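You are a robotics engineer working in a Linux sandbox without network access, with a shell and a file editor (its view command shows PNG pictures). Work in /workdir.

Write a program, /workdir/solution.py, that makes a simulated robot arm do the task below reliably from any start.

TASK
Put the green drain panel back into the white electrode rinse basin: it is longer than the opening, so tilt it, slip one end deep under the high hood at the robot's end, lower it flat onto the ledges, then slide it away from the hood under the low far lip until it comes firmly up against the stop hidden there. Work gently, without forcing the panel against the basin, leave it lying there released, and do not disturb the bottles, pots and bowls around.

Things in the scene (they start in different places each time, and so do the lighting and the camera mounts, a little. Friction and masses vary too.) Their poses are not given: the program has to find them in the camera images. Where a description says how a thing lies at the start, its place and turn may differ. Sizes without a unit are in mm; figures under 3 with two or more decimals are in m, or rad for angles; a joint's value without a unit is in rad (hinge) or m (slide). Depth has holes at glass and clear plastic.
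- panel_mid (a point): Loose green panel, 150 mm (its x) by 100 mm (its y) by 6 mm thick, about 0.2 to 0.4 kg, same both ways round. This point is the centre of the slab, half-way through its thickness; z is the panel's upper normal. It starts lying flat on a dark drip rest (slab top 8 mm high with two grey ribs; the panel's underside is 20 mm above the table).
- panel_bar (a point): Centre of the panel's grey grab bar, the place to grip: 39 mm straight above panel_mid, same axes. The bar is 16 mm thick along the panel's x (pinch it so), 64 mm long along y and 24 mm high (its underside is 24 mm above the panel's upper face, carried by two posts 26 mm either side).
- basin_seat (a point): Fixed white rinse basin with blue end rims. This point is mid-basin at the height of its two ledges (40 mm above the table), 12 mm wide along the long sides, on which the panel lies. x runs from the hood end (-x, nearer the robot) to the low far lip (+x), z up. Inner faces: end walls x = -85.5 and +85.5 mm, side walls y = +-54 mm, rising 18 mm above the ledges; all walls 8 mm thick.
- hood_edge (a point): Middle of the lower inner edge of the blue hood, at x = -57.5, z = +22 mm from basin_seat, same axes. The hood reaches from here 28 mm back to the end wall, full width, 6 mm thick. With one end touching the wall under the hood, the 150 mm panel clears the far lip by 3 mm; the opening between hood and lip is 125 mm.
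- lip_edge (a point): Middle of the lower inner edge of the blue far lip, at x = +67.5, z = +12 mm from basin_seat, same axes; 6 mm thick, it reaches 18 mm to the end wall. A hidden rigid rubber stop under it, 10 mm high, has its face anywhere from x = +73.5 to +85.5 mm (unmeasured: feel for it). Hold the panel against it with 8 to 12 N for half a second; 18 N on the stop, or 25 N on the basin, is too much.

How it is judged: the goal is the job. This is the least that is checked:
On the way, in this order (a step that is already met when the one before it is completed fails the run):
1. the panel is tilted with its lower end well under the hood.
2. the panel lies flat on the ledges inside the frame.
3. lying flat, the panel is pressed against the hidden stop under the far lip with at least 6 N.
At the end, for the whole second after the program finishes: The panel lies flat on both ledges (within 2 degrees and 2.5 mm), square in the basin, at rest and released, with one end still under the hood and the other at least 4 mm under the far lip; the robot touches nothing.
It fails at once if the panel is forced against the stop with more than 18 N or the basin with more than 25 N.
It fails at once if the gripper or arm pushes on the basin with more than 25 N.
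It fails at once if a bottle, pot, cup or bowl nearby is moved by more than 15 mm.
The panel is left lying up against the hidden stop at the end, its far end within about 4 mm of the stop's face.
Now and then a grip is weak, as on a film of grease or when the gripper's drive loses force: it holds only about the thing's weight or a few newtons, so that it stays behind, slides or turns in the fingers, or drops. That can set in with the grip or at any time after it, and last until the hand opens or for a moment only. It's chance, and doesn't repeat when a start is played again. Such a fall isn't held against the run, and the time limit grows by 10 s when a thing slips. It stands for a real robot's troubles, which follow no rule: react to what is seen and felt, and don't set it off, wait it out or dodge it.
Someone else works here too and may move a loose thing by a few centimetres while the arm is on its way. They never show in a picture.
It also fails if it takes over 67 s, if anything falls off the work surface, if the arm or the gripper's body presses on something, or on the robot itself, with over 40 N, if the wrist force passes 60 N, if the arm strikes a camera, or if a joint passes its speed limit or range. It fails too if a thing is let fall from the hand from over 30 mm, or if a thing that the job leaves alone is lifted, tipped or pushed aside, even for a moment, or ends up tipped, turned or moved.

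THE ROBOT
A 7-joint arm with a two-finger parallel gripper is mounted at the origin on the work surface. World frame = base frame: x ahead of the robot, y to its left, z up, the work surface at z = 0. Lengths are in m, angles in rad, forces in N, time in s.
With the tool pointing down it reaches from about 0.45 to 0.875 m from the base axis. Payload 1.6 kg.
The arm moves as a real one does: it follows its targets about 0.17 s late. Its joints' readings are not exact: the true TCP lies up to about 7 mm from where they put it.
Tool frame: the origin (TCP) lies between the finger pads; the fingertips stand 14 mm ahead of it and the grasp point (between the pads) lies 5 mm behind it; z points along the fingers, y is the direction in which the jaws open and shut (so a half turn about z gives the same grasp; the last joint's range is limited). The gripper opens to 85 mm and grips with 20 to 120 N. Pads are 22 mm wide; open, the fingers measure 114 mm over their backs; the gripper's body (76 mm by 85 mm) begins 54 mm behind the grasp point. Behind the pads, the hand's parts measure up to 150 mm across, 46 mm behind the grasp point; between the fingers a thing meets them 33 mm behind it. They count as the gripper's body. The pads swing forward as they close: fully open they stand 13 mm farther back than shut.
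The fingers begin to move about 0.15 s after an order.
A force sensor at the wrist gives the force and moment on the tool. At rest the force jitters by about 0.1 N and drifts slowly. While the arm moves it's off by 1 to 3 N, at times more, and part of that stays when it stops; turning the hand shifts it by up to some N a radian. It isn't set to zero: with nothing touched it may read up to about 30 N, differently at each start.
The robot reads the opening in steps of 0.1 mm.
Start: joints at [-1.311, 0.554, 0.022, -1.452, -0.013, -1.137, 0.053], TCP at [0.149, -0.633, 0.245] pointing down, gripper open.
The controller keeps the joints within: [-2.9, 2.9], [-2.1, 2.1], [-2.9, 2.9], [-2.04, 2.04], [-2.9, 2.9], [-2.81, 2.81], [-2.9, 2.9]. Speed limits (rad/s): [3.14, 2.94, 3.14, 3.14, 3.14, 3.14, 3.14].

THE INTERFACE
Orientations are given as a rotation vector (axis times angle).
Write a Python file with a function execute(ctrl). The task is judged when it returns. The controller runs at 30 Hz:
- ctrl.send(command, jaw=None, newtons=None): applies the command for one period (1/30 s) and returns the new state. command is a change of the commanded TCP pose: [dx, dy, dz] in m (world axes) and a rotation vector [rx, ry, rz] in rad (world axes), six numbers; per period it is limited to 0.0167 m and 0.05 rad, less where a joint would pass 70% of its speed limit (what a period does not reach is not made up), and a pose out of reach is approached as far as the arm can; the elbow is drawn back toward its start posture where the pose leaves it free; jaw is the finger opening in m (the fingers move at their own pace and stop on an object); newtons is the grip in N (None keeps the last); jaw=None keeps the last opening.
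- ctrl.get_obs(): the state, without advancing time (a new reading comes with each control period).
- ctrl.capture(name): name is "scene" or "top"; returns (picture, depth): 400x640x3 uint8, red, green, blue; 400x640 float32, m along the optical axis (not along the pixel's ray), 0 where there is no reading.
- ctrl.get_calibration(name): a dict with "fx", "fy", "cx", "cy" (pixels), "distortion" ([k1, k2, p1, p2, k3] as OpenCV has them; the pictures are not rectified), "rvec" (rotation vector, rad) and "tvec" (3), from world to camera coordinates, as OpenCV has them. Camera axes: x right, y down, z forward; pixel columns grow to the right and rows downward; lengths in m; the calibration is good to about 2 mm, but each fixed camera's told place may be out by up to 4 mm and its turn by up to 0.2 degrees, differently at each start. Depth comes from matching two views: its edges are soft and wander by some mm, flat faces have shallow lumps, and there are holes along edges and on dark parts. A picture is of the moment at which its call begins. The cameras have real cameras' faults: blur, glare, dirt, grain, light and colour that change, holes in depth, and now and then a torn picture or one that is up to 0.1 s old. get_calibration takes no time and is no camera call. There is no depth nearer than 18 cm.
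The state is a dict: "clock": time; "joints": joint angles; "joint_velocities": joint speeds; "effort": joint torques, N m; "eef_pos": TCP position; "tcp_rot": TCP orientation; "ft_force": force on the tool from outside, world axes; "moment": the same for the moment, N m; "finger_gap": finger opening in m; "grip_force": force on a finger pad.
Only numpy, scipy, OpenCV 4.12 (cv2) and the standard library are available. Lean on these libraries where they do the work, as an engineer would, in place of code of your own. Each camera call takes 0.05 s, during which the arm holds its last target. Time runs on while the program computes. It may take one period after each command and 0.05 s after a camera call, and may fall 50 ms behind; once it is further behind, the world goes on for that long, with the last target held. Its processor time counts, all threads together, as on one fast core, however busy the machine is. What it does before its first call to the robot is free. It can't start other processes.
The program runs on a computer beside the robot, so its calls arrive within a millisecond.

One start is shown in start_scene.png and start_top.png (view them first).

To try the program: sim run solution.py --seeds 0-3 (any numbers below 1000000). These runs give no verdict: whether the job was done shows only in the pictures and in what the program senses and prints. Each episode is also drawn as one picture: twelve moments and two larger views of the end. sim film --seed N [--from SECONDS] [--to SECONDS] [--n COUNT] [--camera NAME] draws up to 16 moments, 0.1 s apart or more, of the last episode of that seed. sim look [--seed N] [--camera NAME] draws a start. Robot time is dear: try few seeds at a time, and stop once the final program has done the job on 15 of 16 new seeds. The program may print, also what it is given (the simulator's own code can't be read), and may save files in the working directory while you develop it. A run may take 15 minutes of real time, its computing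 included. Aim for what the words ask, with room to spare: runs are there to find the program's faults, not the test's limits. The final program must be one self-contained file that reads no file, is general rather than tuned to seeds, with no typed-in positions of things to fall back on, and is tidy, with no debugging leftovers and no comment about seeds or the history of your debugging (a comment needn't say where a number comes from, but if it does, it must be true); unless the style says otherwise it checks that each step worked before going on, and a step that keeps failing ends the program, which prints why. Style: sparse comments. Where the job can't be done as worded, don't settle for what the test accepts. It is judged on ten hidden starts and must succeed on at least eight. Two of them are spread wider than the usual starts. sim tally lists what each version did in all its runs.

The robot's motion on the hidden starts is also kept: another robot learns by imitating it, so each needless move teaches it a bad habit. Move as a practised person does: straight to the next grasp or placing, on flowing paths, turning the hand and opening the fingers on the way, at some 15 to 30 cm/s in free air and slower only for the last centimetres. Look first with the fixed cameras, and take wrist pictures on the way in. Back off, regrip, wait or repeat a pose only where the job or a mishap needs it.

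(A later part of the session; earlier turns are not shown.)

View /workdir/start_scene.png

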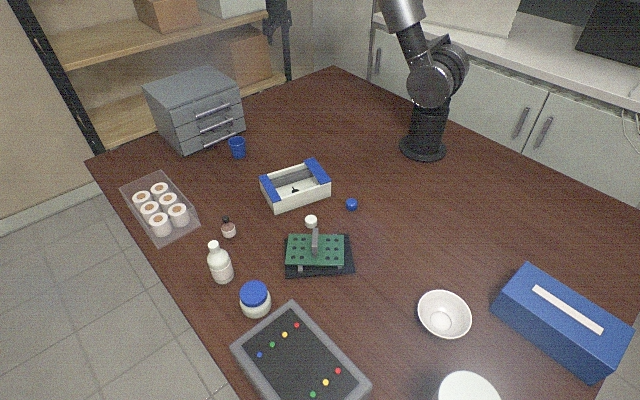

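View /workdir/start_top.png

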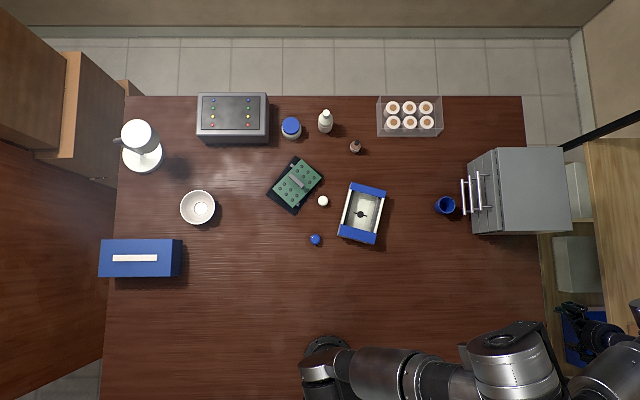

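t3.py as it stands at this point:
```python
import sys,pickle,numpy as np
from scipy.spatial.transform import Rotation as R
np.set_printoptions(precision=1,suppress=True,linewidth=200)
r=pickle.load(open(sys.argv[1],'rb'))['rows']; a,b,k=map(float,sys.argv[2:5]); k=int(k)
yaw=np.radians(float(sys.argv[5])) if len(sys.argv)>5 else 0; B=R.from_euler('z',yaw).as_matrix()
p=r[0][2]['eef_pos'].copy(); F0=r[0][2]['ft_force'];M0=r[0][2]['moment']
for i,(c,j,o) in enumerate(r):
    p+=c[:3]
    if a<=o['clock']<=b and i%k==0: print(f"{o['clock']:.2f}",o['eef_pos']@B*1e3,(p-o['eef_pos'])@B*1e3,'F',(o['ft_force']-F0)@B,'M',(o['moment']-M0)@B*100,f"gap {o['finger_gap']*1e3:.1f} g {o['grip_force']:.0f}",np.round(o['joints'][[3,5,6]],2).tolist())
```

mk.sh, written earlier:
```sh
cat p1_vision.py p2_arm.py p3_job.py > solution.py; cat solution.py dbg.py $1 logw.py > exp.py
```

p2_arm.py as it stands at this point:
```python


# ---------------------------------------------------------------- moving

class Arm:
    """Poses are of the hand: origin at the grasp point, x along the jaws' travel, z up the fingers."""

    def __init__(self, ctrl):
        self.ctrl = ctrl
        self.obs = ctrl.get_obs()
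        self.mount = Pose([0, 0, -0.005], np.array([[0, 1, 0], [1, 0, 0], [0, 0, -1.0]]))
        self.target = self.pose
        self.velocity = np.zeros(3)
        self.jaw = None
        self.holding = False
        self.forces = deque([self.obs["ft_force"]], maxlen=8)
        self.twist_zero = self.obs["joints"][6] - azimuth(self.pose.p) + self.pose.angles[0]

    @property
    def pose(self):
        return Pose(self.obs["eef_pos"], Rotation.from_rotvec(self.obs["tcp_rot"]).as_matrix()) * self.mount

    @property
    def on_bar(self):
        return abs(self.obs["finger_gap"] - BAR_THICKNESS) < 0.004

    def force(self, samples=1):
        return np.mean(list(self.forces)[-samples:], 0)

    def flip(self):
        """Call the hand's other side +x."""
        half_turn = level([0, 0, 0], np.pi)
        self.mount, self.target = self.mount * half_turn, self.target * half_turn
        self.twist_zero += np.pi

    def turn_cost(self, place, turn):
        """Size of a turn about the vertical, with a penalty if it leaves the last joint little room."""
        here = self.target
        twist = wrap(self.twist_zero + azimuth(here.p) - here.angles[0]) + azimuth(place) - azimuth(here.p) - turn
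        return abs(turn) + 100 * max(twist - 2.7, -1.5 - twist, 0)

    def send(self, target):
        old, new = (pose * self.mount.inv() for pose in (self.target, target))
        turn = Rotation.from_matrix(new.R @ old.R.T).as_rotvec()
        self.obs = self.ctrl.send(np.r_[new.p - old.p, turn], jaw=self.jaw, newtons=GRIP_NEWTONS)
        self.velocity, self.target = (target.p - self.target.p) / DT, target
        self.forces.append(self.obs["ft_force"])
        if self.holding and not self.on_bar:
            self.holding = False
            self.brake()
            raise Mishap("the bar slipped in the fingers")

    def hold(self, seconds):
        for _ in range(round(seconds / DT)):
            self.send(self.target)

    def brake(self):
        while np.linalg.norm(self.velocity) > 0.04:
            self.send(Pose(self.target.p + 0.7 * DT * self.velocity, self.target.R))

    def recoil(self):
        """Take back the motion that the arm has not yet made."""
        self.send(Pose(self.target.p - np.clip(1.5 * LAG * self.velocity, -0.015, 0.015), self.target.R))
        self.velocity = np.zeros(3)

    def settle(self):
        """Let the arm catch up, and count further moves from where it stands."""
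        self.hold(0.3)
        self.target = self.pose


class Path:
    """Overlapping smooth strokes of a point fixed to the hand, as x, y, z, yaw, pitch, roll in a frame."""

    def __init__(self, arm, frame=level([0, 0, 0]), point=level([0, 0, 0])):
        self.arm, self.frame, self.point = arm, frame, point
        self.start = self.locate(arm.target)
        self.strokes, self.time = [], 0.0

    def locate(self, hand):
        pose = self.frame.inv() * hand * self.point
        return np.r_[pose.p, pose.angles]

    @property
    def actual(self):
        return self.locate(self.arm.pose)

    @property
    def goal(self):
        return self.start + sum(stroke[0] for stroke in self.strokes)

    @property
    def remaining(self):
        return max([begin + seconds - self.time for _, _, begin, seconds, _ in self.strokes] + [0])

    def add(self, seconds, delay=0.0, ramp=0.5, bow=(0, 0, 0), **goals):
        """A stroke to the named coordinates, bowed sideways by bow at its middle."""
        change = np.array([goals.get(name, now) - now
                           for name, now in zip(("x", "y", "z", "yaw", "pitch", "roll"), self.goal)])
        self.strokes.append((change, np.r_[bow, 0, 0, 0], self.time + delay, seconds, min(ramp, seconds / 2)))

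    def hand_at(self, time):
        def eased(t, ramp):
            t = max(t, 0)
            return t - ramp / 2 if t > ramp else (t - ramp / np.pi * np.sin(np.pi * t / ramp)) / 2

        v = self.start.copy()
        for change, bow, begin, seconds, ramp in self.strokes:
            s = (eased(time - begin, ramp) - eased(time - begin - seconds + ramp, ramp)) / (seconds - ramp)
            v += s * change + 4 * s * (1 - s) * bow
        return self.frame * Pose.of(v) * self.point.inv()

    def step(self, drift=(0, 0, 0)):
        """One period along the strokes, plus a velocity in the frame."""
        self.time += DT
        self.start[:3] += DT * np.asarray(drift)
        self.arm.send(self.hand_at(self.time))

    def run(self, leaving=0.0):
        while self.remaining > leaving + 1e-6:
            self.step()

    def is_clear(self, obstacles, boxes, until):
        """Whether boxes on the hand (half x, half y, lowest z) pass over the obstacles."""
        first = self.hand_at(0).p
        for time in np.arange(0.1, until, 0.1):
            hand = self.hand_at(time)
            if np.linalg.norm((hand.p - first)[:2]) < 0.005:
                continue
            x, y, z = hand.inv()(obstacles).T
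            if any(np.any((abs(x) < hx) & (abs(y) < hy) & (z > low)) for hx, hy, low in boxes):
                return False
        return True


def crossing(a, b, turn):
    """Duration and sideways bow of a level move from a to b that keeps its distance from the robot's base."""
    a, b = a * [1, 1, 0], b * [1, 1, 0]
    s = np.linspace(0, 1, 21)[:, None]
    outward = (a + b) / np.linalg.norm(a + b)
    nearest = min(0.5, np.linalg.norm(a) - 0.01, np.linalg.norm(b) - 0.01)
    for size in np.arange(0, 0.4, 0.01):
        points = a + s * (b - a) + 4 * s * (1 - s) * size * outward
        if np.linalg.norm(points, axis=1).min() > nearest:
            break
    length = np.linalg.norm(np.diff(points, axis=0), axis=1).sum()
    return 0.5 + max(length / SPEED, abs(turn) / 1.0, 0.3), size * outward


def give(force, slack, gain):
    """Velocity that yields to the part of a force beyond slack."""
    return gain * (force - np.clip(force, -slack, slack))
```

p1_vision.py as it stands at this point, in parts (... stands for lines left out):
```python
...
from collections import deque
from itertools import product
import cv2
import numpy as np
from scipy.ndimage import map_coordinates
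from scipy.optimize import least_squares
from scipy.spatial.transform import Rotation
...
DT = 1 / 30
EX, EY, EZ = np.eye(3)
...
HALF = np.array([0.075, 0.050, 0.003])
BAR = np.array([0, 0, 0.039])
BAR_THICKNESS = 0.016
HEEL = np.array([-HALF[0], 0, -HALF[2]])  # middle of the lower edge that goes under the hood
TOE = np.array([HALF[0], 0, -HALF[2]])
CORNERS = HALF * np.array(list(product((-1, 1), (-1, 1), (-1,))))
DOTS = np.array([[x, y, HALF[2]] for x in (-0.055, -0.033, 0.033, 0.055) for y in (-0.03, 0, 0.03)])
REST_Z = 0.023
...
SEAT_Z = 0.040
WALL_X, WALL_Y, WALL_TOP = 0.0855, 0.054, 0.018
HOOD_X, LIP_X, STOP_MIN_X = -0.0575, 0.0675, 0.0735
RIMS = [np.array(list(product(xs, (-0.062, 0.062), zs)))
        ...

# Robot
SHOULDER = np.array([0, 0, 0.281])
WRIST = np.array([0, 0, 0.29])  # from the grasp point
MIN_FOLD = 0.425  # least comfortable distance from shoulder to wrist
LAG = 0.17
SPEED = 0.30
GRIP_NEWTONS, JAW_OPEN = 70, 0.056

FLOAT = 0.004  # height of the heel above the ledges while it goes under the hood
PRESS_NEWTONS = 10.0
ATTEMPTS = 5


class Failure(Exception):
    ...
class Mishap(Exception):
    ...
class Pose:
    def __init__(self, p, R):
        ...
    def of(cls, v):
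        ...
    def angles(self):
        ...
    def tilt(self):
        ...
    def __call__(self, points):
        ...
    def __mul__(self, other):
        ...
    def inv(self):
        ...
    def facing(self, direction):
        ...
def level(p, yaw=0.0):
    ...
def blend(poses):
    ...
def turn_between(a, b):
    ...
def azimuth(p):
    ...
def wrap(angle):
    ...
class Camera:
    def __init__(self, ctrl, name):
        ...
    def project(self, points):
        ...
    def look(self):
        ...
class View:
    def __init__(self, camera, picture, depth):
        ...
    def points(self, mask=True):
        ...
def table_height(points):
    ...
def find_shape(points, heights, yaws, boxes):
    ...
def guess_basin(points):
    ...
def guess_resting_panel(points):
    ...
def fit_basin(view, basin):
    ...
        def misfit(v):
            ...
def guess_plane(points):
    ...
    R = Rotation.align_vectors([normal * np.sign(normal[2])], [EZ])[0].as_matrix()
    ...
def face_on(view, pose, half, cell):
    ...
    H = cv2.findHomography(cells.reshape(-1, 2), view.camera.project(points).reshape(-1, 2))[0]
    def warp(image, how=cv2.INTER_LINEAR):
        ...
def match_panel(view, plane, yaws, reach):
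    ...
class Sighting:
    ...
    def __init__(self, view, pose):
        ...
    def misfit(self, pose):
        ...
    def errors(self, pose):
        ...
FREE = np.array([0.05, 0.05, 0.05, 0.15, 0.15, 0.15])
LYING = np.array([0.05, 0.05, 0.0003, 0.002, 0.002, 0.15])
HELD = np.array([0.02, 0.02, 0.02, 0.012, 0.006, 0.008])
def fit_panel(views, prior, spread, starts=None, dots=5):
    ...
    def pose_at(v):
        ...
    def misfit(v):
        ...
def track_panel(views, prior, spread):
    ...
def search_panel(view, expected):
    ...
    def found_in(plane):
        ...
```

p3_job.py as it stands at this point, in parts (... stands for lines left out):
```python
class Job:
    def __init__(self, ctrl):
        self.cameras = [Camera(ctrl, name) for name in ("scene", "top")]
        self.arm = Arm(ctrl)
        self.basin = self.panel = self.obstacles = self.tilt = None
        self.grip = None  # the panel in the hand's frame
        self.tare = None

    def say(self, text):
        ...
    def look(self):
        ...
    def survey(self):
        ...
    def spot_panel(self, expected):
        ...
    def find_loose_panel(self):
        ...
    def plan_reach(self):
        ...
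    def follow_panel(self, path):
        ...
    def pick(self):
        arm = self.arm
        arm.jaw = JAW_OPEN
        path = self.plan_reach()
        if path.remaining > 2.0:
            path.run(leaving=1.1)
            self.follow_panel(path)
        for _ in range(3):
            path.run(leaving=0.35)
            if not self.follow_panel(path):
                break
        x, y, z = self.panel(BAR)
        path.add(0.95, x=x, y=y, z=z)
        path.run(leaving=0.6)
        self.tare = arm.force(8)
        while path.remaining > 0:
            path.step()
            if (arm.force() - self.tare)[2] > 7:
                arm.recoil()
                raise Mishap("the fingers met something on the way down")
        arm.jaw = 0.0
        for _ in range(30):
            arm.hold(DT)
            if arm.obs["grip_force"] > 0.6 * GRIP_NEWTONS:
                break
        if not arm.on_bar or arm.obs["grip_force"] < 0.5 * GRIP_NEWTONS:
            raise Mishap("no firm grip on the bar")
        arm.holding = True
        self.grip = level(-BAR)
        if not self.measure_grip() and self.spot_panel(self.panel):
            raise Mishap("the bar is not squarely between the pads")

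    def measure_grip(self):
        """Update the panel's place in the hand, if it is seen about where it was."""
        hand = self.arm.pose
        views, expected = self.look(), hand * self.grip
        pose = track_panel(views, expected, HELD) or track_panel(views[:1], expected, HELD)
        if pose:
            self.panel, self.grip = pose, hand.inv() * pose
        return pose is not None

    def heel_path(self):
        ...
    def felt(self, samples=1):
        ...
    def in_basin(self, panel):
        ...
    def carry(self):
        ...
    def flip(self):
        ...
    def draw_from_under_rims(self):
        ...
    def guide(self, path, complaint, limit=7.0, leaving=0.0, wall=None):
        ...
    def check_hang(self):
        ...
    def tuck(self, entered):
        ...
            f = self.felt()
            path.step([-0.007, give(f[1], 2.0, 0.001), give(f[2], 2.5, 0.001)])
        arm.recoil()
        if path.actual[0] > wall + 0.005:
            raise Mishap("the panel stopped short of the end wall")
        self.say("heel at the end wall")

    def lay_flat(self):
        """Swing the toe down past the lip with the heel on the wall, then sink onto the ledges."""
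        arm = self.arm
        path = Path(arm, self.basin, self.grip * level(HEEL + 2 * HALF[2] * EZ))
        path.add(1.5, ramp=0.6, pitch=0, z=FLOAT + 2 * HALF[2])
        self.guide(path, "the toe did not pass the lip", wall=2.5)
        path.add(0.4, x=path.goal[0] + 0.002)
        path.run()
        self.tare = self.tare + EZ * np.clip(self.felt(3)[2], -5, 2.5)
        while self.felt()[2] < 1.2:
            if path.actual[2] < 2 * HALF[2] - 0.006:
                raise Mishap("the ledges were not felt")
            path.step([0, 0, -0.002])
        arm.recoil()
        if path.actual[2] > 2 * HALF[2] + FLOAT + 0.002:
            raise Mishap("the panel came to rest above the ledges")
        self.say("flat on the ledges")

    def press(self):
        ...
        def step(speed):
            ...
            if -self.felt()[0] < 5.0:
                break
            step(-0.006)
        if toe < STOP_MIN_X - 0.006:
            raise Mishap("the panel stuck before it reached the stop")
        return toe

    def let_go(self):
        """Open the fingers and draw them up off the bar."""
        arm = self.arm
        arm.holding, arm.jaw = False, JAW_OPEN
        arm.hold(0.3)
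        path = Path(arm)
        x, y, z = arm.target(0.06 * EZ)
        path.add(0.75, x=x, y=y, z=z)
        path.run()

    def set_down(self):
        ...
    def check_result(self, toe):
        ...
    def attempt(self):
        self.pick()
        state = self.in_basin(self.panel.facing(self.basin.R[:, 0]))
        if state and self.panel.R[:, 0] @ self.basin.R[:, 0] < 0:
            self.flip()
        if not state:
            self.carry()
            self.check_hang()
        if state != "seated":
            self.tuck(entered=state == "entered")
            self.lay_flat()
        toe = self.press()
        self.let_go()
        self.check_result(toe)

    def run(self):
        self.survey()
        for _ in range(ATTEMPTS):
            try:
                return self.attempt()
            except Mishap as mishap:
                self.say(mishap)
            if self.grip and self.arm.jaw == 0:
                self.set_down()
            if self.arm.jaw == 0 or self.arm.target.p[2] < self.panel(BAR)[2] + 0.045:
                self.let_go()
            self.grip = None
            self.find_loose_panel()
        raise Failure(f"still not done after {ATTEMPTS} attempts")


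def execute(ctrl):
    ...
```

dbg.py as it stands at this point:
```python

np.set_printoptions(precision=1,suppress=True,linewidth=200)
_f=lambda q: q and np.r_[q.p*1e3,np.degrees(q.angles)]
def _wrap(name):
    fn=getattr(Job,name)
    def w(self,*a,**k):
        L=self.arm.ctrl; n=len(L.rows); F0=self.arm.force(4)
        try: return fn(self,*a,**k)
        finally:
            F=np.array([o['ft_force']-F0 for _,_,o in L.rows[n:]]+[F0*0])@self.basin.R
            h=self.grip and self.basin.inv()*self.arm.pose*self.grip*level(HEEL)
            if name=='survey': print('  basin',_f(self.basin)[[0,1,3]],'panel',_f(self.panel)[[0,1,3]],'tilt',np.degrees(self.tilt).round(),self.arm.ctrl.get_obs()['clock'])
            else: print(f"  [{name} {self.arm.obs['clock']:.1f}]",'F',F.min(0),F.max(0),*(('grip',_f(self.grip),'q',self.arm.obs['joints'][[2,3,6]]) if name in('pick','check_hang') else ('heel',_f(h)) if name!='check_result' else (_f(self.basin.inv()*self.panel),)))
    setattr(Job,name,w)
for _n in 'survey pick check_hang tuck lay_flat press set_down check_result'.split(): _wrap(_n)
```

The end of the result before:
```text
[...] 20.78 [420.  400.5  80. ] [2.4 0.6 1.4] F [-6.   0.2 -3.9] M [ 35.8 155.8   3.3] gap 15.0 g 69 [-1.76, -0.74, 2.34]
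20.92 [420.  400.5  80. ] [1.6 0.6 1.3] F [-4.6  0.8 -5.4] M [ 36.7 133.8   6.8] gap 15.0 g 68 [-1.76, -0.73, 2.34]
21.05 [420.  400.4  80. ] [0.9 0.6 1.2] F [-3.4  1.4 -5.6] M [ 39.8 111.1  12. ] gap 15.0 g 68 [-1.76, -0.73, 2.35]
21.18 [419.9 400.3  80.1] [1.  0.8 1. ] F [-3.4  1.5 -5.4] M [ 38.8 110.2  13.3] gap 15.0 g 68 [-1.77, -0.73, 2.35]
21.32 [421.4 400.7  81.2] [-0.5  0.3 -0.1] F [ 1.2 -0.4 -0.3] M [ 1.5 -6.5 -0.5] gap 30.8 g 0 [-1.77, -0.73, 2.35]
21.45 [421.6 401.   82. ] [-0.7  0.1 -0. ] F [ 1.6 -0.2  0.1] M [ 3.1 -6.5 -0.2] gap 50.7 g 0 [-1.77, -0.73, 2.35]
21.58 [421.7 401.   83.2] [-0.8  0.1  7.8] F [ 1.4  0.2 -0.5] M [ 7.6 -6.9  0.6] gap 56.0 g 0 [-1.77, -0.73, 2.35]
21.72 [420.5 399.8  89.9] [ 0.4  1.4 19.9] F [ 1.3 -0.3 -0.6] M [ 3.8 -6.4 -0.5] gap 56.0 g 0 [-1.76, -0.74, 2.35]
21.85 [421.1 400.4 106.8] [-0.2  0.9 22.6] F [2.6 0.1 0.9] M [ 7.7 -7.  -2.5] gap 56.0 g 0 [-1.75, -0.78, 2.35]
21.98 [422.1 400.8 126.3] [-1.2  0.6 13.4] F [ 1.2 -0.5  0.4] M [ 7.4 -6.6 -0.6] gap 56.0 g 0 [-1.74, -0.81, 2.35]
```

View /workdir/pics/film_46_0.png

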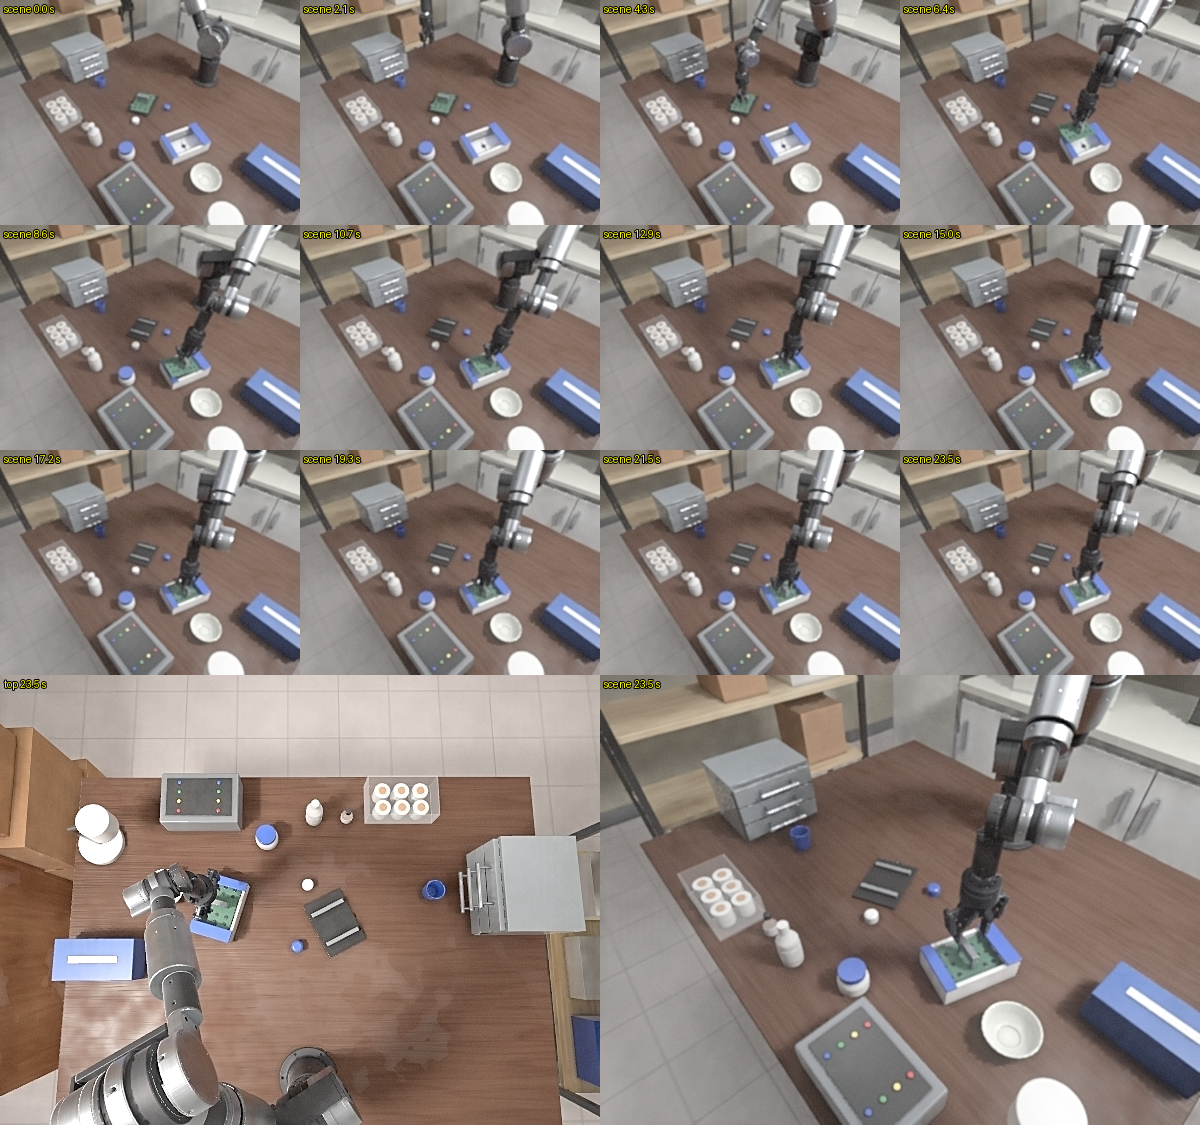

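```bash
cd /workdir; python3 - <<'E'
def sub(s,a,b):
    assert a in s,a
    return s.replace(a,b)
s=open('p2_arm.py').read()
s=sub(s,"self.jaw = None","self.jaw, self.newtons = None, LIGHT_GRIP")
s=sub(s,"newtons=GRIP_NEWTONS","newtons=self.newtons")
open('p2_arm.py','w').write(s)
s=open('p1_vision.py').read()
s=sub(s,"GRIP_NEWTONS, JAW_OPEN = 70, 0.056","LIGHT_GRIP, FIRM_GRIP = 20, 70\nJAW_OPEN = 0.056")
open('p1_vision.py','w').write(s)
s=open('p3_job.py').read()
a=s.index("        x, y, z = self.panel(BAR)\n"); b=s.index("    def measure_grip")
s=s[:a]+'''        x, y, z = self.panel(BAR) - self.aim_error
        path.add(0.95, x=x, y=y, z=z)
        path.run(leaving=0.6)
        self.tare = arm.force(8)
        while path.remaining > 0:
            path.step()
            if path.remaining < 0.1:
                arm.jaw = 0.032
            if self.felt()[2] > 7:
                arm.recoil()
                raise Mishap("the fingers met something on the way down")
        self.pinch()
        self.grip = level(self.aim_error @ arm.pose.R - BAR)
        if not self.measure_grip() and self.spot_panel(self.panel):
            raise Mishap("the bar is not squarely between the pads")

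    def pinch(self):
        """Close lightly, then squeeze while rising a little, since squeezing pads push downward."""
        arm, path = self.arm, Path(self.arm, self.basin)
        arm.hold(0.1)
        while arm.obs["grip_force"] < 5 and path.time < 1.2:
            arm.jaw = max(arm.jaw - 0.06 * DT, 0.0)
            f = self.felt()
            path.step([*give(f[:2], 4.0, 0.002), 0.005 if arm.obs["finger_gap"] < 0.027 else 0])
        arm.jaw, arm.newtons = 0.0, FIRM_GRIP
        for _ in range(12):
            path.step([0, 0, max(give(self.felt()[2], 2.0, 0.001), 0)])
            if arm.on_bar and arm.obs["grip_force"] > 0.7 * FIRM_GRIP:
                arm.holding = True
                return
        raise Mishap("no firm grip on the bar")

'''+s[b:]
s=sub(s,"        arm.jaw = JAW_OPEN\n        path = self.plan_reach()","        arm.jaw, arm.newtons = JAW_OPEN, LIGHT_GRIP\n        path = self.plan_reach()")
s=sub(s,"        self.tare = None\n","        self.aim_error = np.zeros(3)  # where the cameras see the pads' middle, less where the joints put it\n        self.tare = None\n")
s=sub(s,'''            self.panel, self.grip = pose, hand.inv() * pose
        return''','''            self.panel, self.grip = pose, hand.inv() * pose
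            self.aim_error = hand.R[:, 0] * self.grip(BAR)[0]
        return''')
a=s.index("    def lay_flat"); b=s.index("    def let_go")
s=s[:a]+'''    def swing_flat(self):
        """Lower the toe past the lip while the heel keeps touching the end wall."""
        path = Path(self.arm, self.basin, self.grip * level(HEEL + 2 * HALF[2] * EZ))
        path.add(1.5, ramp=0.6, pitch=0, z=2 * HALF[2] + FLOAT - 0.001)
        self.guide(path, "the toe did not pass the lip", wall=2.5)

    def land(self, shift):
        """Sink the level panel onto the ledges, moving it by shift off whichever end it may touch."""
        arm, path = self.arm, self.heel_path()
        path.add(0.4, x=path.start[0] + shift, pitch=0, roll=0)
        path.run(leaving=0.1)
        self.tare = self.tare + EZ * np.clip(self.felt(3)[2], -5, 2.5)
        while self.felt()[2] < 1.2 or path.remaining > 0:
            if path.actual[2] < -0.006:
                raise Mishap("the ledges were not felt")
            path.step([0, 0, -0.0025 if self.felt()[2] < 1.2 else 0])
        arm.recoil()
        if path.actual[2] > FLOAT + 0.001:
            raise Mishap("the panel came to rest above the ledges")
        self.say("flat on the ledges")

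    def press(self):
        """Slide along the ledges to the stop, hold against it, and ease off. Returns where the toe stopped."""
        arm, path = self.arm, self.heel_path()

        def step(speed):
            f = self.felt()
            load = f[2] - 2.0 - 0.3 * max(-f[0], 0)
            path.step([speed, give(f[1], 2.0, 0.0007), 0.0002 * load + 0.0005 * max(load - 4, 0)])

        def push():
            f = self.felt(2)
            return -f[0] - 0.2 * max(f[2], 0)  # less a share for the ledges' friction

        self.tare = self.tare + self.basin.R[:, 0] * self.felt(3)[0]
        held = 0.0
        while held < 0.65:
            toe = path.actual[0] + 2 * HALF[0]
            if toe > WALL_X + 0.008 or path.time > 8:
                raise Mishap("the stop was not felt")
            if push() > PRESS_NEWTONS + 4:
                arm.recoil()
                raise Mishap("the push on the stop rose too fast")
            held = held + DT if abs(push() - PRESS_NEWTONS) < 1.2 else 0.0
            step(0.009 if push() < 2.0 else min(0.001 * (PRESS_NEWTONS - push()), 0.0035))
        if toe < STOP_MIN_X - 0.004:
            raise Mishap("the panel stuck before it reached the stop")
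        self.say(f"held against the stop with {push():.1f} N")
        for _ in range(8):
            step(-0.009)
        return toe

'''+s[b:]
s=sub(s,'''        if state != "seated":
            self.tuck(entered=state == "entered")
            self.lay_flat()
''','''        if state == "seated":
            self.land(-0.002 * np.sign(self.basin.inv()(self.panel.p)[0] + 0.005))
        else:
            self.tuck(entered=state == "entered")
            self.swing_flat()
            self.land(0.002)
''')
s=sub(s,"            if self.arm.jaw == 0 or self","            if self.arm.jaw < JAW_OPEN or self")
open('p3_job.py','w').write(s)
E
sed -i "s/tuck lay_flat press/pinch tuck swing_flat land press/" dbg.py; sh mk.sh; sim run exp.py --seeds 37-40 | grep -v drawn
```

```text
seed 37: ran (21.82 s, 0.28 s of it while the program computed)
  peaks (forces smoothed over 0.04 s; joint_speed as a share of its limit): {'wrist_N': 13.08, 'joint_speed': 0.55}
  printed:
    /workdir/data/r_401826.pkl
      basin [ 420.7 -231.1    7. ] panel [509.2 123.1 163.4] tilt 13.0 0.375
      [pinch 5.3] F [-1.5 -0.6 -3. ] [1.6 0.3 0. ] heel None
      [pick 5.3] F [-1.5 -0.9 -2.6] [2.4 2.3 1.7] grip [ -1.5  -0.2 -40.7  -0.5  -0.1  -0. ] q [-0.  -1.9  2.1]
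      [check_hang 8.0] F [ 0.   0.  -0.4] [0.4 0.8 0.2] grip [  6.1  -2.6 -41.5   0.1  -0.1  -0.1] q [-0.2 -2.   0.5]
     12.0 s  heel at the end wall
      [tuck 12.0] F [-0.5 -0.9 -0.5] [4.3 0.7 0.7] heel [-84.5   0.2   3.2  -0.  -13.    0. ]
      [swing_flat 13.5] F [-3.2 -0.7 -0.7] [2.7 0.6 0.4] heel [-86.1  -0.    2.1  -0.   -0.3  -0. ]
     15.3 s  flat on the ledges
      [land 15.3] F [-3.5  0.  -0.5] [0.4 0.6 1.7] heel [-84.2  -0.2  -0.9  -0.    0.   -0. ]
     19.1 s  held against the stop with 10.0 N
      [press 19.4] F [-12.9  -0.5  -0.9] [0.5 3.1 7.5] heel [-66.5   0.8  -0.7  -0.    0.2   0.1]
     20.4 s  done: far end 17.6 mm under the lip
      [check_result 20.4] F [0. 0. 0.] [0. 0. 0.] [10.1  1.2  3.5 -0.5  0.2  0.1]
seed 38: ran (20.18 s, 0.27 s of it while the program computed)
  peaks (forces smoothed over 0.04 s; joint_speed as a share of its limit): {'wrist_N': 13.9, 'joint_speed': 0.36}
  printed:
    /workdir/data/r_370250.pkl
      basin [478.7 107.7   4.6] panel [ 494.7 -337.8  159.6] tilt 11.0 0.3667
      [pinch 3.9] F [-2.9  0.  -0.1] [ 0.1  1.9 13.1] heel None
      [pick 3.9] F [-2.8 -1.1 -1.3] [ 1.8  1.9 13.1] grip [ -1.7  -0.  -40.5   0.    0.   -0.1] q [-0.  -1.7  1.3]
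      [check_hang 6.9] F [-0.   0.  -0.6] [0.2 0.3 0.4] grip [  0.3   1.6 -41.2   0.2  -0.2  -0.1] q [-0.4 -2.   1.5]
     10.9 s  heel at the end wall
      [tuck 10.9] F [-0.3 -0.5 -0.7] [5.3 1.1 0.7] heel [-85.7   0.2   3.7   0.  -11.2  -0. ]
      [swing_flat 12.4] F [-3.5 -2.2 -0.8] [1.7 0.5 0.6] heel [-87.   -0.4   2.8  -0.   -0.3  -0.1]
     14.3 s  flat on the ledges
      [land 14.3] F [-1.3 -0.5 -0.2] [0.8 0.5 3. ] heel [-85.4   0.2  -0.7   0.1   0.   -0. ]
     17.4 s  held against the stop with 10.1 N
      [press 17.7] F [-12.8  -2.   -1.3] [0.3 0.8 8.8] heel [-73.8   0.2   1.    0.    0.6   0. ]
     18.8 s  done: far end 10.3 mm under the lip
      [check_result 18.8] F [0. 0. 0.] [0. 0. 0.] [ 2.8  1.3  4.   0.2 -0.1 -0.4]
seed 39: ran (21.1 s, 0.22 s of it while the program computed)
  peaks (forces smoothed over 0.04 s; joint_speed as a share of its limit): {'wrist_N': 13.42, 'joint_speed': 0.37}
  printed:
    /workdir/data/r_002074.pkl
      basin [ 474.3 -118.2   -6.7] panel [615.  153.9 169.4] tilt 11.0 0.3167
      [pinch 5.5] F [-0.5 -0.4 -2.2] [1.5 0.2 0.2] heel None
      [pick 5.5] F [-1.4 -2.1 -2.2] [2.8 1.1 2.2] grip [  0.9  -0.7 -41.6   0.    0.1   0.3] q [ 0.  -1.7  2.1]
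      [check_hang 8.0] F [ 0.   0.  -0.2] [0.3 0.7 0.1] grip [  2.4  -0.  -40.3   0.   -0.3  -0.1] q [-0.3 -2.   1.2]
     12.1 s  heel at the end wall
      [tuck 12.1] F [-0.5 -0.8 -0.5] [4.8 0.7 0.6] heel [-85.5  -0.1   3.4  -0.  -11.1  -0.1]
      [swing_flat 13.6] F [-2.7 -1.1 -0.9] [2.3 0.1 0.6] heel [-86.6  -0.1   2.2   0.   -0.3  -0.1]
     15.1 s  flat on the ledges
      [land 15.1] F [-2.5 -0.3 -0.6] [0.4 1.3 5.4] heel [-84.6  -0.1  -0.2   0.    0.   -0. ]
     18.4 s  held against the stop with 10.2 N
      [press 18.6] F [-12.7  -0.8  -2.4] [0.1 1.8 7. ] heel [-68.1   0.3   0.9  -0.    0.3   0.1]
     19.7 s  done: far end 15.3 mm under the lip
      [check_result 19.7] F [0. 0. 0.] [0. 0. 0.] [ 7.8  2.   4.4  0.6 -0.9 -0.4]
seed 40: ran (21.72 s, 0.28 s of it while the program computed)
  peaks (forces smoothed over 0.04 s; joint_speed as a share of its limit): {'wrist_N': 14.73, 'joint_speed': 0.27}
  printed:
    /workdir/data/r_593731.pkl
      basin [ 543.2 -190.3  -14.9] panel [602.6 120.5 148.3] tilt 14.0 0.375
      [pinch 5.4] F [-0.2 -0.6 -0.2] [3.4 0.4 2.5] heel None
      [pick 5.4] F [-2.  -1.8 -1.4] [3.6 1.5 2.3] grip [  3.9  -0.7 -39.4   0.   -0.1  -0.4] q [ 0.  -1.7  2.4]
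      [check_hang 8.0] F [-0.5 -0.3  0. ] [0.  0.  0.9] grip [ -0.6   0.4 -41.5  -0.2   0.1   0.3] q [ 0.  -1.9  1.6]
     12.0 s  heel at the end wall
      [tuck 12.0] F [-0.5 -0.4 -1.3] [4.1 0.8 0.2] heel [-84.7  -0.    4.2  -0.  -14.2  -0. ]
      [swing_flat 13.5] F [-1.1 -0.8 -0.3] [1.9 0.9 1.9] heel [-86.1   0.4   2.5   0.   -0.3  -0. ]
     15.6 s  flat on the ledges
      [land 15.6] F [-2.7 -0.1 -0.1] [0.  0.6 2.2] heel [-83.5  -0.   -1.1   0.   -0.   -0. ]
     19.0 s  held against the stop with 9.8 N
      [press 19.3] F [-12.   -0.2  -0.8] [0.  2.  9.6] heel [-66.    0.4  -0.5  -0.1   0.5   0. ]
     20.3 s  done: far end 17.7 mm under the lip
      [check_result 20.3] F [0. 0. 0.] [0. 0. 0.] [10.2  2.3  2.3  0.1 -0.2 -0.2]
4 run
```

```bash
cd /workdir; python3 t3.py data/r_370250.pkl 3.4 4.2 1 4.6 | cut -c1-110; python3 t3.py data/r_370250.pkl 15 18.1 3 4.6 | cut -c1-110;  sim run exp.py --seeds 41-46 | grep -v drawn
```

```text
3.40 [ 465.9 -376.7   59.6] [ 0.2  0.3 -2.4] F [ 0.2 -0.   0. ] M [ 1.4 -4.1  8.3] gap 56.0 g 0 [-1.73, -0.71,
3.43 [ 466.  -376.8   59.1] [ 0.1  0.3 -2. ] F [-0.2 -0.1 -0.1] M [ 2.2 -2.8  8. ] gap 54.6 g 0 [-1.73, -0.71,
3.47 [ 466.  -376.8   58.8] [-0.   0.4 -1.7] F [-0.  -0.  -0.3] M [ 1.5 -2.4  7.5] gap 50.1 g 0 [-1.73, -0.7, 
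3.50 [ 466.1 -376.9   58.7] [-0.1  0.4 -1.6] F [-0.2 -0.  -0.2] M [ 0.3 -3.5  7.5] gap 45.2 g 0 [-1.73, -0.7, 
3.53 [ 466.2 -376.9   58.7] [-0.2  0.5 -1.6] F [-0.2  0.1 -0.1] M [ 2.3 -2.3  7.2] gap 40.3 g 0 [-1.73, -0.7, 
3.57 [ 466.3 -376.9   58.7] [-0.3  0.5 -1.5] F [-0.1  0.1 -0.1] M [ 1.6 -2.   8.3] gap 35.3 g 0 [-1.73, -0.7, 
3.60 [ 466.3 -376.9   58.6] [-0.3  0.5 -1.5] F [-0.2  0.1  0. ] M [ 1.7 -2.   6.6] gap 32.3 g 0 [-1.73, -0.7, 
3.63 [ 466.4 -376.9   58.6] [-0.3  0.5 -1.5] F [-0.2  0.1  0.1] M [ 0.9 -2.5  9.9] gap 30.8 g 0 [-1.73, -0.7, 
3.67 [ 466.4 -376.9   58.6] [-0.4  0.5 -1.5] F [-0.2  0.2  0. ] M [ 0.9 -0.8  7.6] gap 28.8 g 0 [-1.73, -0.7, 
3.70 [ 466.4 -376.8   58.5] [-0.4  0.4 -1.4] F [-0.1  0.1  0. ] M [ 0.4 -3.4  9.2] gap 26.9 g 0 [-1.73, -0.7, 
3.73 [ 466.4 -376.8   58.5] [-0.4  0.4 -1.2] F [-0.1  0.2  0.1] M [ 2.1 -2.   6.2] gap 24.9 g 0 [-1.73, -0.7, 
3.77 [ 466.4 -376.8   58.4] [-0.4  0.4 -1. ] F [-0.1  0.2  0.1] M [ 1.8 -1.6  6.3] gap 23.0 g 0 [-1.73, -0.7, 
3.80 [ 466.3 -376.8   58.4] [-0.3  0.4 -0.8] F [-0.1  0.  -0.1] M [ 1.4 -1.9  7.4] gap 20.9 g 0 [-1.73, -0.7, 
3.83 [ 466.2 -376.8   58.3] [-0.2  0.4 -0.5] F [-2.4  1.2  0.9] M [19.3 22.7  7.2] gap 18.9 g 0 [-1.73, -0.7, 
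3.87 [ 466.1 -376.8   58.3] [-0.   0.4 -0.3] F [-2.8  1.5  0.4] M [12.1 20.4  7.9] gap 16.9 g 0 [-1.73, -0.7, 
3.90 [ 466.1 -376.9   58.3] [-0.1  0.4 -0.2] F [-0.6  0.5  0.5] M [14.2 17.6  7.7] gap 15.7 g 20 [-1.73, -0.7,
3.93 [ 466.1 -376.9   58.4] [-0.1  0.5 -0.3] F [ 0.1  1.4 13. ] M [26.1  0.7  6.6] gap 15.0 g 69 [-1.73, -0.7,
4.07 [ 466.1 -376.9   58.4] [-0.1  0.5 -0.3] F [-0.8  1.   9.2] M [24.6 19.1  5.2] gap 15.0 g 69 [-1.73, -0.7,
4.10 [ 466.1 -376.9   58.4] [-0.1  0.5 -0. ] F [-0.7  0.7  8.9] M [21.3 13.3  4.2] gap 15.0 g 69 [-1.73, -0.7,
4.13 [ 466.1 -376.9   58.4] [-0.1  0.5  0.7] F [-0.7  0.9  9. ] M [22.8 14.7  5. ] gap 15.0 g 69 [-1.73, -0.7,
4.17 [ 466.1 -376.9   58.4] [-0.1  0.5  1.9] F [-0.1  0.4  6. ] M [15.1  6.4  5.5] gap 15.0 g 68 [-1.73, -0.7,
4.20 [ 466.1 -376.9   58.5] [-0.1  0.5  3.9] F [ 0.2 -0.7  1.1] M [-3.   1.4  6.4] gap 15.0 g 68 [-1.73, -0.7,
15.05 [480.2  67.8  78.6] [ 1.5  0.4 -0.7] F [-0.2 -0.  -2.8] M [-2.6 -1.7 -1.5] gap 15.0 g 69 [-1.88, -0.75, 
15.15 [481.1  67.8  78.6] [ 1.5  0.4 -0.8] F [-0.2  0.1 -3.1] M [-0.7 -1.5  0.6] gap 15.0 g 69 [-1.88, -0.75, 
15.25 [482.   67.8  78.6] [ 1.5  0.4 -0.8] F [-0.1 -0.1 -3.1] M [ 0.2 -1.4 -0.4] gap 15.0 g 69 [-1.87, -0.75, 
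15.35 [482.9  67.8  78.6] [ 1.5  0.5 -0.8] F [-0.3  0.  -2.7] M [-4.1  0.   0.4] gap 15.0 g 69 [-1.87, -0.75, 
15.45 [483.8  67.7  78.5] [ 1.5  0.5 -0.8] F [-0.5  0.  -1.8] M [-3.6 -2.2 -1.9] gap 15.0 g 69 [-1.87, -0.75, 
15.55 [484.7  67.6  78.5] [ 1.5  0.6 -0.7] F [-0.8  0.  -0.4] M [-9.2  1.3 -3.7] gap 15.0 g 69 [-1.87, -0.75, 
15.65 [485.4  67.5  78.4] [ 1.6  0.7 -0.6] F [-2.8  0.2  5.7] M [-1.5 24.  -1.7] gap 15.0 g 70 [-1.87, -0.75, 
15.75 [486.3  67.4  78.4] [ 1.7  0.9 -0.4] F [-2.5  0.1  4.9] M [-8.6 17.   0.8] gap 15.0 g 70 [-1.86, -0.75, 
15.85 [486.6  67.4  78.4] [ 2.3  0.9 -0.2] F [-5.1  0.1  6.2] M [-6.1 50.7 -0.3] gap 15.0 g 70 [-1.86, -0.75, 
15.95 [486.6  67.4  78.5] [ 2.6  0.8 -0. ] F [-7.   0.2  6.9] M [-5.3 75.  -1.2] gap 15.0 g 70 [-1.86, -0.75, 
16.05 [486.7  67.4  78.6] [2.9 0.8 0.1] F [-7.8  0.1  6.6] M [-7.5 93.7 -0.8] gap 15.0 g 70 [-1.86, -0.75, 1.2
16.15 [486.8  67.4  78.7] [3.2 0.8 0.2] F [-7.7 -0.2  5.3] M [-14.4  99.9  -1.3] gap 15.0 g 70 [-1.86, -0.75, 
16.25 [486.8  67.4  78.8] [3.4 0.8 0.2] F [-7.9 -0.5  4.9] M [-17.3 105.7  -0.7] gap 15.0 g 70 [-1.86, -0.75, 
16.35 [486.9  67.4  78.9] [3.8 0.8 0.2] F [-7.9 -0.8  4.4] M [-22.6 107.7   0.6] gap 15.0 g 70 [-1.86, -0.75, 
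16.45 [486.9  67.4  78.9] [4.1 0.8 0.2] F [-8.6 -0.5  5.2] M [-24.4 118.6  -1.7] gap 15.0 g 70 [-1.86, -0.75, 
16.55 [486.9  67.4  79. ] [4.4 0.8 0.2] F [-9.3 -0.6  5.8] M [-24.6 130.9  -0.8] gap 15.0 g 70 [-1.86, -0.75, 
16.65 [487.   67.4  79. ] [4.6 0.8 0.3] F [-10.2  -0.5   6. ] M [-25.5 146.7   1.6] gap 15.0 g 70 [-1.86, -0.7
16.75 [487.   67.4  79.1] [4.7 0.8 0.3] F [-10.8  -0.7   5.8] M [-29.1 163.3  -1.2] gap 15.0 g 70 [-1.86, -0.7
16.85 [487.1  67.4  79.2] [4.8 0.8 0.3] F [-11.6  -0.9   5.9] M [-34.6 183.4  -0.6] gap 15.0 g 70 [-1.86, -0.7
16.95 [487.2  67.5  79.3] [4.8 0.8 0.3] F [-12.5  -1.4   5.4] M [-43.7 202.8  -4. ] gap 15.0 g 70 [-1.86, -0.7
17.05 [487.2  67.5  79.4] [4.7 0.8 0.2] F [-13.1  -1.6   4.9] M [-47.8 218.1  -2.4] gap 15.0 g 70 [-1.86, -0.7
17.15 [487.2  67.5  79.4] [4.6 0.8 0.3] F [-12.7  -1.7   4.5] M [-47.6 215.7  -2.3] gap 15.0 g 70 [-1.86, -0.7
17.25 [487.2  67.5  79.4] [4.5 0.8 0.3] F [-12.3  -1.6   3.7] M [-48.5 209.4  -3.6] gap 15.0 g 70 [-1.86, -0.7
17.35 [487.2  67.5  79.4] [4.4 0.8 0.3] F [-11.9  -1.8   3. ] M [-49.1 206.   -4.5] gap 15.0 g 69 [-1.86, -0.7
17.45 [487.3  67.5  79.4] [4.4 0.8 0.3] F [-11.7  -1.7   2.7] M [-49.3 203.7  -4.2] gap 15.0 g 69 [-1.86, -0.7
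17.55 [487.2  67.5  79.4] [3.5 0.8 0.3] F [-11.1  -1.8   2.1] M [-45.7 196.8  -2.4] gap 15.0 g 69 [-1.87, -0.7
17.65 [487.2  67.5  79.4] [2.6 0.8 0.3] F [-9.4 -1.9  0.2] M [-45.9 171.4  -3.7] gap 15.0 g 69 [-1.87, -0.74, 
17.75 [487.2  67.5  79.4] [2.  0.7 0.3] F [-7.  -2.  -2.6] M [-46.  138.9  -3.8] gap 15.0 g 69 [-1.87, -0.73, 
17.85 [487.1  67.5  79.4] [2.1 0.7 0.3] F [-5.2 -2.2 -4.7] M [-49.  113.8  -5.1] gap 15.0 g 68 [-1.87, -0.73, 
17.95 [489.   67.7  79.8] [ 0.2  0.6 -0.1] F [ 0.  -0.3 -0.1] M [ 0.3 -3.3  0.6] gap 25.8 g 0 [-1.87, -0.73, 1
18.05 [489.5  67.8  80.4] [-0.3  0.4 -0.6] F [-0.3 -0.2  0. ] M [-1.2 -1.  -0.3] gap 40.7 g 0 [-1.87, -0.72, 1
seed 41: ran (20.23 s, 0.28 s of it while the program computed)
  peaks (forces smoothed over 0.04 s; joint_speed as a share of its limit): {'wrist_N': 14.22, 'joint_speed': 0.2}
  printed:
    /workdir/data/r_661191.pkl
      basin [543.3 190.   11.2] panel [ 532.8 -219.2   12.9] tilt 14.0 0.3833
      [pinch 4.3] F [-1.7 -1.2 -0.9] [0.9 0.2 0.6] heel None
      [pick 4.3] F [-2.5 -1.5 -1.4] [1.3 1.1 1.4] grip [ -1.5   0.5 -40.7  -0.    0.1  -0.1] q [ 0.  -1.8  1. ]
      [check_hang 7.2] F [ 0.   0.  -0.5] [0.4 0.5 0. ] grip [ -2.1   1.3 -40.5  -0.1  -0.1   0.1] q [-0.1 -1.9  1.8]
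     11.2 s  heel at the end wall
      [tuck 11.2] F [-0.3 -0.5 -0.8] [3.6 0.4 0.4] heel [-84.9   0.6   3.8   0.  -14.1   0. ]
      [swing_flat 12.7] F [-1.3 -0.4 -0.7] [1.6 0.9 1.7] heel [-86.4   0.7   2.1  -0.   -0.3   0.1]
     14.3 s  flat on the ledges
      [land 14.3] F [-2.7 -0.1 -0.5] [0.  0.4 2. ] heel [-84.1   0.6  -0.2   0.    0.    0. ]
     17.5 s  held against the stop with 9.8 N
      [press 17.8] F [-12.4  -0.4  -0.5] [0.3 1.6 9.8] heel [-70.6   0.7   1.2   0.    0.6  -0. ]
     18.8 s  done: far end 12.3 mm under the lip
      [check_result 18.8] F [0. 0. 0.] [0. 0. 0.] [ 4.8  1.7  3.  -0.4  0.5 -0.6]
seed 42: ran (20.93 s, 0.28 s of it while the program computed)
  peaks (forces smoothed over 0.04 s; joint_speed as a share of its limit): {'wrist_N': 18.07, 'joint_speed': 0.25}
  printed:
    /workdir/data/r_521803.pkl
      basin [463.8 258.1   6.8] panel [ 532.6 -252.   171.8] tilt 14.0 0.3833
      [pinch 4.2] F [-2.4 -0.2  0. ] [0.3 1.  9.8] heel None
      [pick 4.2] F [-2.4 -1.8 -1. ] [1.7 1.4 9.4] grip [ -4.1   0.  -40.8   0.2   0.1   0.2] q [-0.  -1.8  1.3]
      [check_hang 7.5] F [-0.5 -0.3  0. ] [0.  0.3 1.1] grip [  0.3   1.3 -41.6   0.1  -0.   -0.2] q [-0.2 -2.   2.1]
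     11.4 s  heel at the end wall
      [tuck 11.4] F [-0.5 -0.5 -0.7] [4.5 0.6 0.3] heel [-85.5   0.4   3.8   0.  -14.1   0. ]
      [swing_flat 12.9] F [-2.9 -1.1 -0.5] [1.7 0.5 1.1] heel [-87.2   0.4   2.4   0.   -0.3   0. ]
     14.8 s  flat on the ledges
      [land 14.8] F [-1.8 -0.4 -0.2] [0.4 0.  1.8] heel [-85.3   0.4  -0.9   0.1   0.    0. ]
     18.2 s  held against the stop with 9.8 N
      [press 18.5] F [-12.6  -0.2  -1.5] [ 0.4  1.7 16. ] heel [-75.9   0.5   0.5   0.1   0.6  -0.1]
     19.5 s  done: far end 7.6 mm under the lip
      [check_result 19.5] F [0. 0. 0.] [0. 0. 0.] [ 0.1  1.3  2.9 -0.1  0.4 -0.1]
seed 43: ran (20.4 s, 0.28 s of it while the program computed)
  peaks (forces smoothed over 0.04 s; joint_speed as a share of its limit): {'wrist_N': 13.36, 'joint_speed': 0.28}
  printed:
    /workdir/data/r_082602.pkl
      basin [448.8 247.1  11.7] panel [ 522.7 -178.5  154.1] tilt 14.0 0.3833
      [pinch 4.4] F [-3.5 -0.8 -0.9] [ 0.9  2.7 10.9] heel None
      [pick 4.4] F [-3.8 -1.8 -1. ] [ 1.2  2.2 10.7] grip [ -0.4  -3.5 -39.4   0.   -0.2  -0.4] q [-0.  -1.9  1.7]
      [check_hang 7.3] F [ 0.  -0.8 -0.4] [0.6 0.  0. ] grip [ -0.8  -0.3 -41.1   0.    0.1   0.4] q [-0.2 -2.   1.9]
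     11.3 s  heel at the end wall
      [tuck 11.3] F [-0.3 -0.6 -0.6] [3.9 0.6 0.7] heel [-84.8   0.2   3.8   0.  -14.1  -0. ]
      [swing_flat 12.8] F [-1.8 -1.6 -0.5] [2.1 0.4 1. ] heel [-86.5   0.1   2.4   0.   -0.3  -0. ]
     14.6 s  flat on the ledges
      [land 14.6] F [-1.5 -0.2  0. ] [0.8 0.4 2.5] heel [-84.4   0.3  -0.5   0.    0.    0. ]
     17.7 s  held against the stop with 9.5 N
      [press 17.9] F [-12.4  -1.1  -0.6] [0.  0.6 8.6] heel [-68.5   0.4   0.4   0.    0.4  -0. ]
     19.0 s  done: far end 15.3 mm under the lip
      [check_result 19.0] F [0. 0. 0.] [0. 0. 0.] [ 7.7  1.2  2.3  0.2 -0.9 -0.5]
seed 44: ran (20.11 s, 0.29 s of it while the program computed)
  peaks (forces smoothed over 0.04 s; joint_speed as a share of its limit): {'wrist_N': 13.1, 'joint_speed': 0.23}
  printed:
    /workdir/data/r_632225.pkl
      basin [572.1 149.7  16.1] panel [ 558.3 -180.7   -5.9] tilt 14.0 0.3917
      [pinch 4.5] F [-3.1 -0.2 -0.5] [0.1 1.5 4.7] heel None
      [pick 4.5] F [-3.1 -2.8 -1.7] [1.7 1.9 4.6] grip [ -6.6  -1.4 -40.6   0.1   0.1  -0. ] q [ 0.  -1.8  1.4]
      [check_hang 7.1] F [ 0.   0.  -0.2] [0.4 0.3 0.3] grip [  4.2  -1.  -41.6   0.1  -0.1   0.1] q [ 0.  -1.9  1.6]
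     11.2 s  heel at the end wall
      [tuck 11.2] F [-0.6 -0.7 -1.1] [3.3 0.4 0.5] heel [-84.8   0.5   4.2   0.1 -14.2   0. ]
      [swing_flat 12.7] F [-1.3 -1.1 -0.6] [1.8 0.5 2. ] heel [-86.4   0.7   2.6   0.   -0.3   0. ]
     15.0 s  flat on the ledges
      [land 15.0] F [-2.2 -0.1 -0.3] [0.  0.5 4.1] heel [-84.    0.4  -1.5   0.   -0.1   0. ]
     17.4 s  held against the stop with 9.6 N
      [press 17.6] F [-11.9  -0.5  -1.5] [0.2 0.9 8.6] heel [-76.6   0.4  -0.4   0.    0.5   0. ]
     18.7 s  done: far end 7.3 mm under the lip
      [check_result 18.7] F [0. 0. 0.] [0. 0. 0.] [-0.2  1.1  2.9  0.2 -0.   0.3]
seed 45: ran (20.69 s, 0.24 s of it while the program computed)
  peaks (forces smoothed over 0.04 s; joint_speed as a share of its limit): {'wrist_N': 12.96, 'joint_speed': 0.21}
  printed:
    /workdir/data/r_689298.pkl
      basin [532.3 284.9  10.7] panel [ 613.  -218.9    2.5] tilt 14.0 0.3417
      [pinch 4.5] F [-2.8 -0.2 -0. ] [0.1 1.  6.1] heel None
      [pick 4.5] F [-2.6 -3.2 -1.4] [1.6 1.7 5.9] grip [ -5.7  -1.4 -40.1  -0.1   0.   -0.4] q [ 0.  -1.6  1.3]
      [check_hang 7.7] F [-0.2 -0.4 -0.2] [0.2 0.  0.3] grip [ -0.6   0.7 -41.4   0.2  -0.    0.3] q [-0.1 -1.8  2. ]
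     11.6 s  heel at the end wall
      [tuck 11.6] F [-0.2 -0.5 -1. ] [3.9 0.3 0.5] heel [-84.5   0.8   4.    0.  -14.2   0.1]
      [swing_flat 13.1] F [-1.4 -0.5 -0.5] [1.9 1.4 1.9] heel [-86.1   0.3   2.3  -0.   -0.3   0. ]
     15.1 s  flat on the ledges
      [land 15.1] F [-2.2 -0.1 -0.3] [0.  0.4 1.7] heel [-83.7   0.6  -1.    0.   -0.    0. ]
     18.0 s  held against the stop with 9.5 N
      [press 18.2] F [-11.3  -0.3  -0. ] [0.2 0.5 9.7] heel [-71.4   0.5   0.2   0.1   0.5  -0.1]
     19.3 s  done: far end 11.5 mm under the lip
      [check_result 19.3] F [0. 0. 0.] [0. 0. 0.] [ 4.   1.   2.4 -0.6  0.7 -1.4]
seed 46: ran (20.12 s, 0.21 s of it while the program computed)
  peaks (forces smoothed over 0.04 s; joint_speed as a share of its limit): {'wrist_N': 12.84, 'joint_speed': 0.26}
  printed:
    /workdir/data/r_738170.pkl
      basin [509.9  68.5   4.3] panel [ 576.  -277.8   12.6] tilt 14.0 0.3083
      [pinch 4.2] F [-1.7 -0.6  0. ] [0.4 0.6 1.3] heel None
      [pick 4.2] F [-1.7 -2.1 -1.7] [1.5 1.6 1.6] grip [ -5.9  -0.5 -40.2   0.2   0.   -0. ] q [ 0.  -1.6  1. ]
      [check_hang 6.9] F [0. 0. 0.] [0.2 0.3 0.8] grip [  2.8   0.6 -40.9   0.2  -0.    0.1] q [-0.2 -2.   1.6]
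     10.6 s  heel at the end wall
      [tuck 10.6] F [-0.6 -0.4 -0.6] [4.3 0.8 0.6] heel [-83.3   0.2   3.8   0.  -14.1  -0.1]
      [swing_flat 12.1] F [-2.  -1.6 -0.6] [2.  0.3 1.2] heel [-84.9   0.1   2.6   0.   -0.3  -0. ]
     14.0 s  flat on the ledges
      [land 14.0] F [-2.  -0.4 -0.2] [1.2 0.3 3.6] heel [-82.9   0.3  -0.8   0.1   0.    0. ]
     17.4 s  held against the stop with 9.5 N
      [press 17.7] F [-11.8  -0.6  -2.2] [0.3 0.8 8. ] heel [-64.2   0.5   0.1   0.    0.4   0. ]
     18.7 s  done: far end 18.3 mm under the lip
      [check_result 18.7] F [0. 0. 0.] [0. 0. 0.] [10.9  1.1  2.4 -0.6  0.7  0.4]
6 run
```

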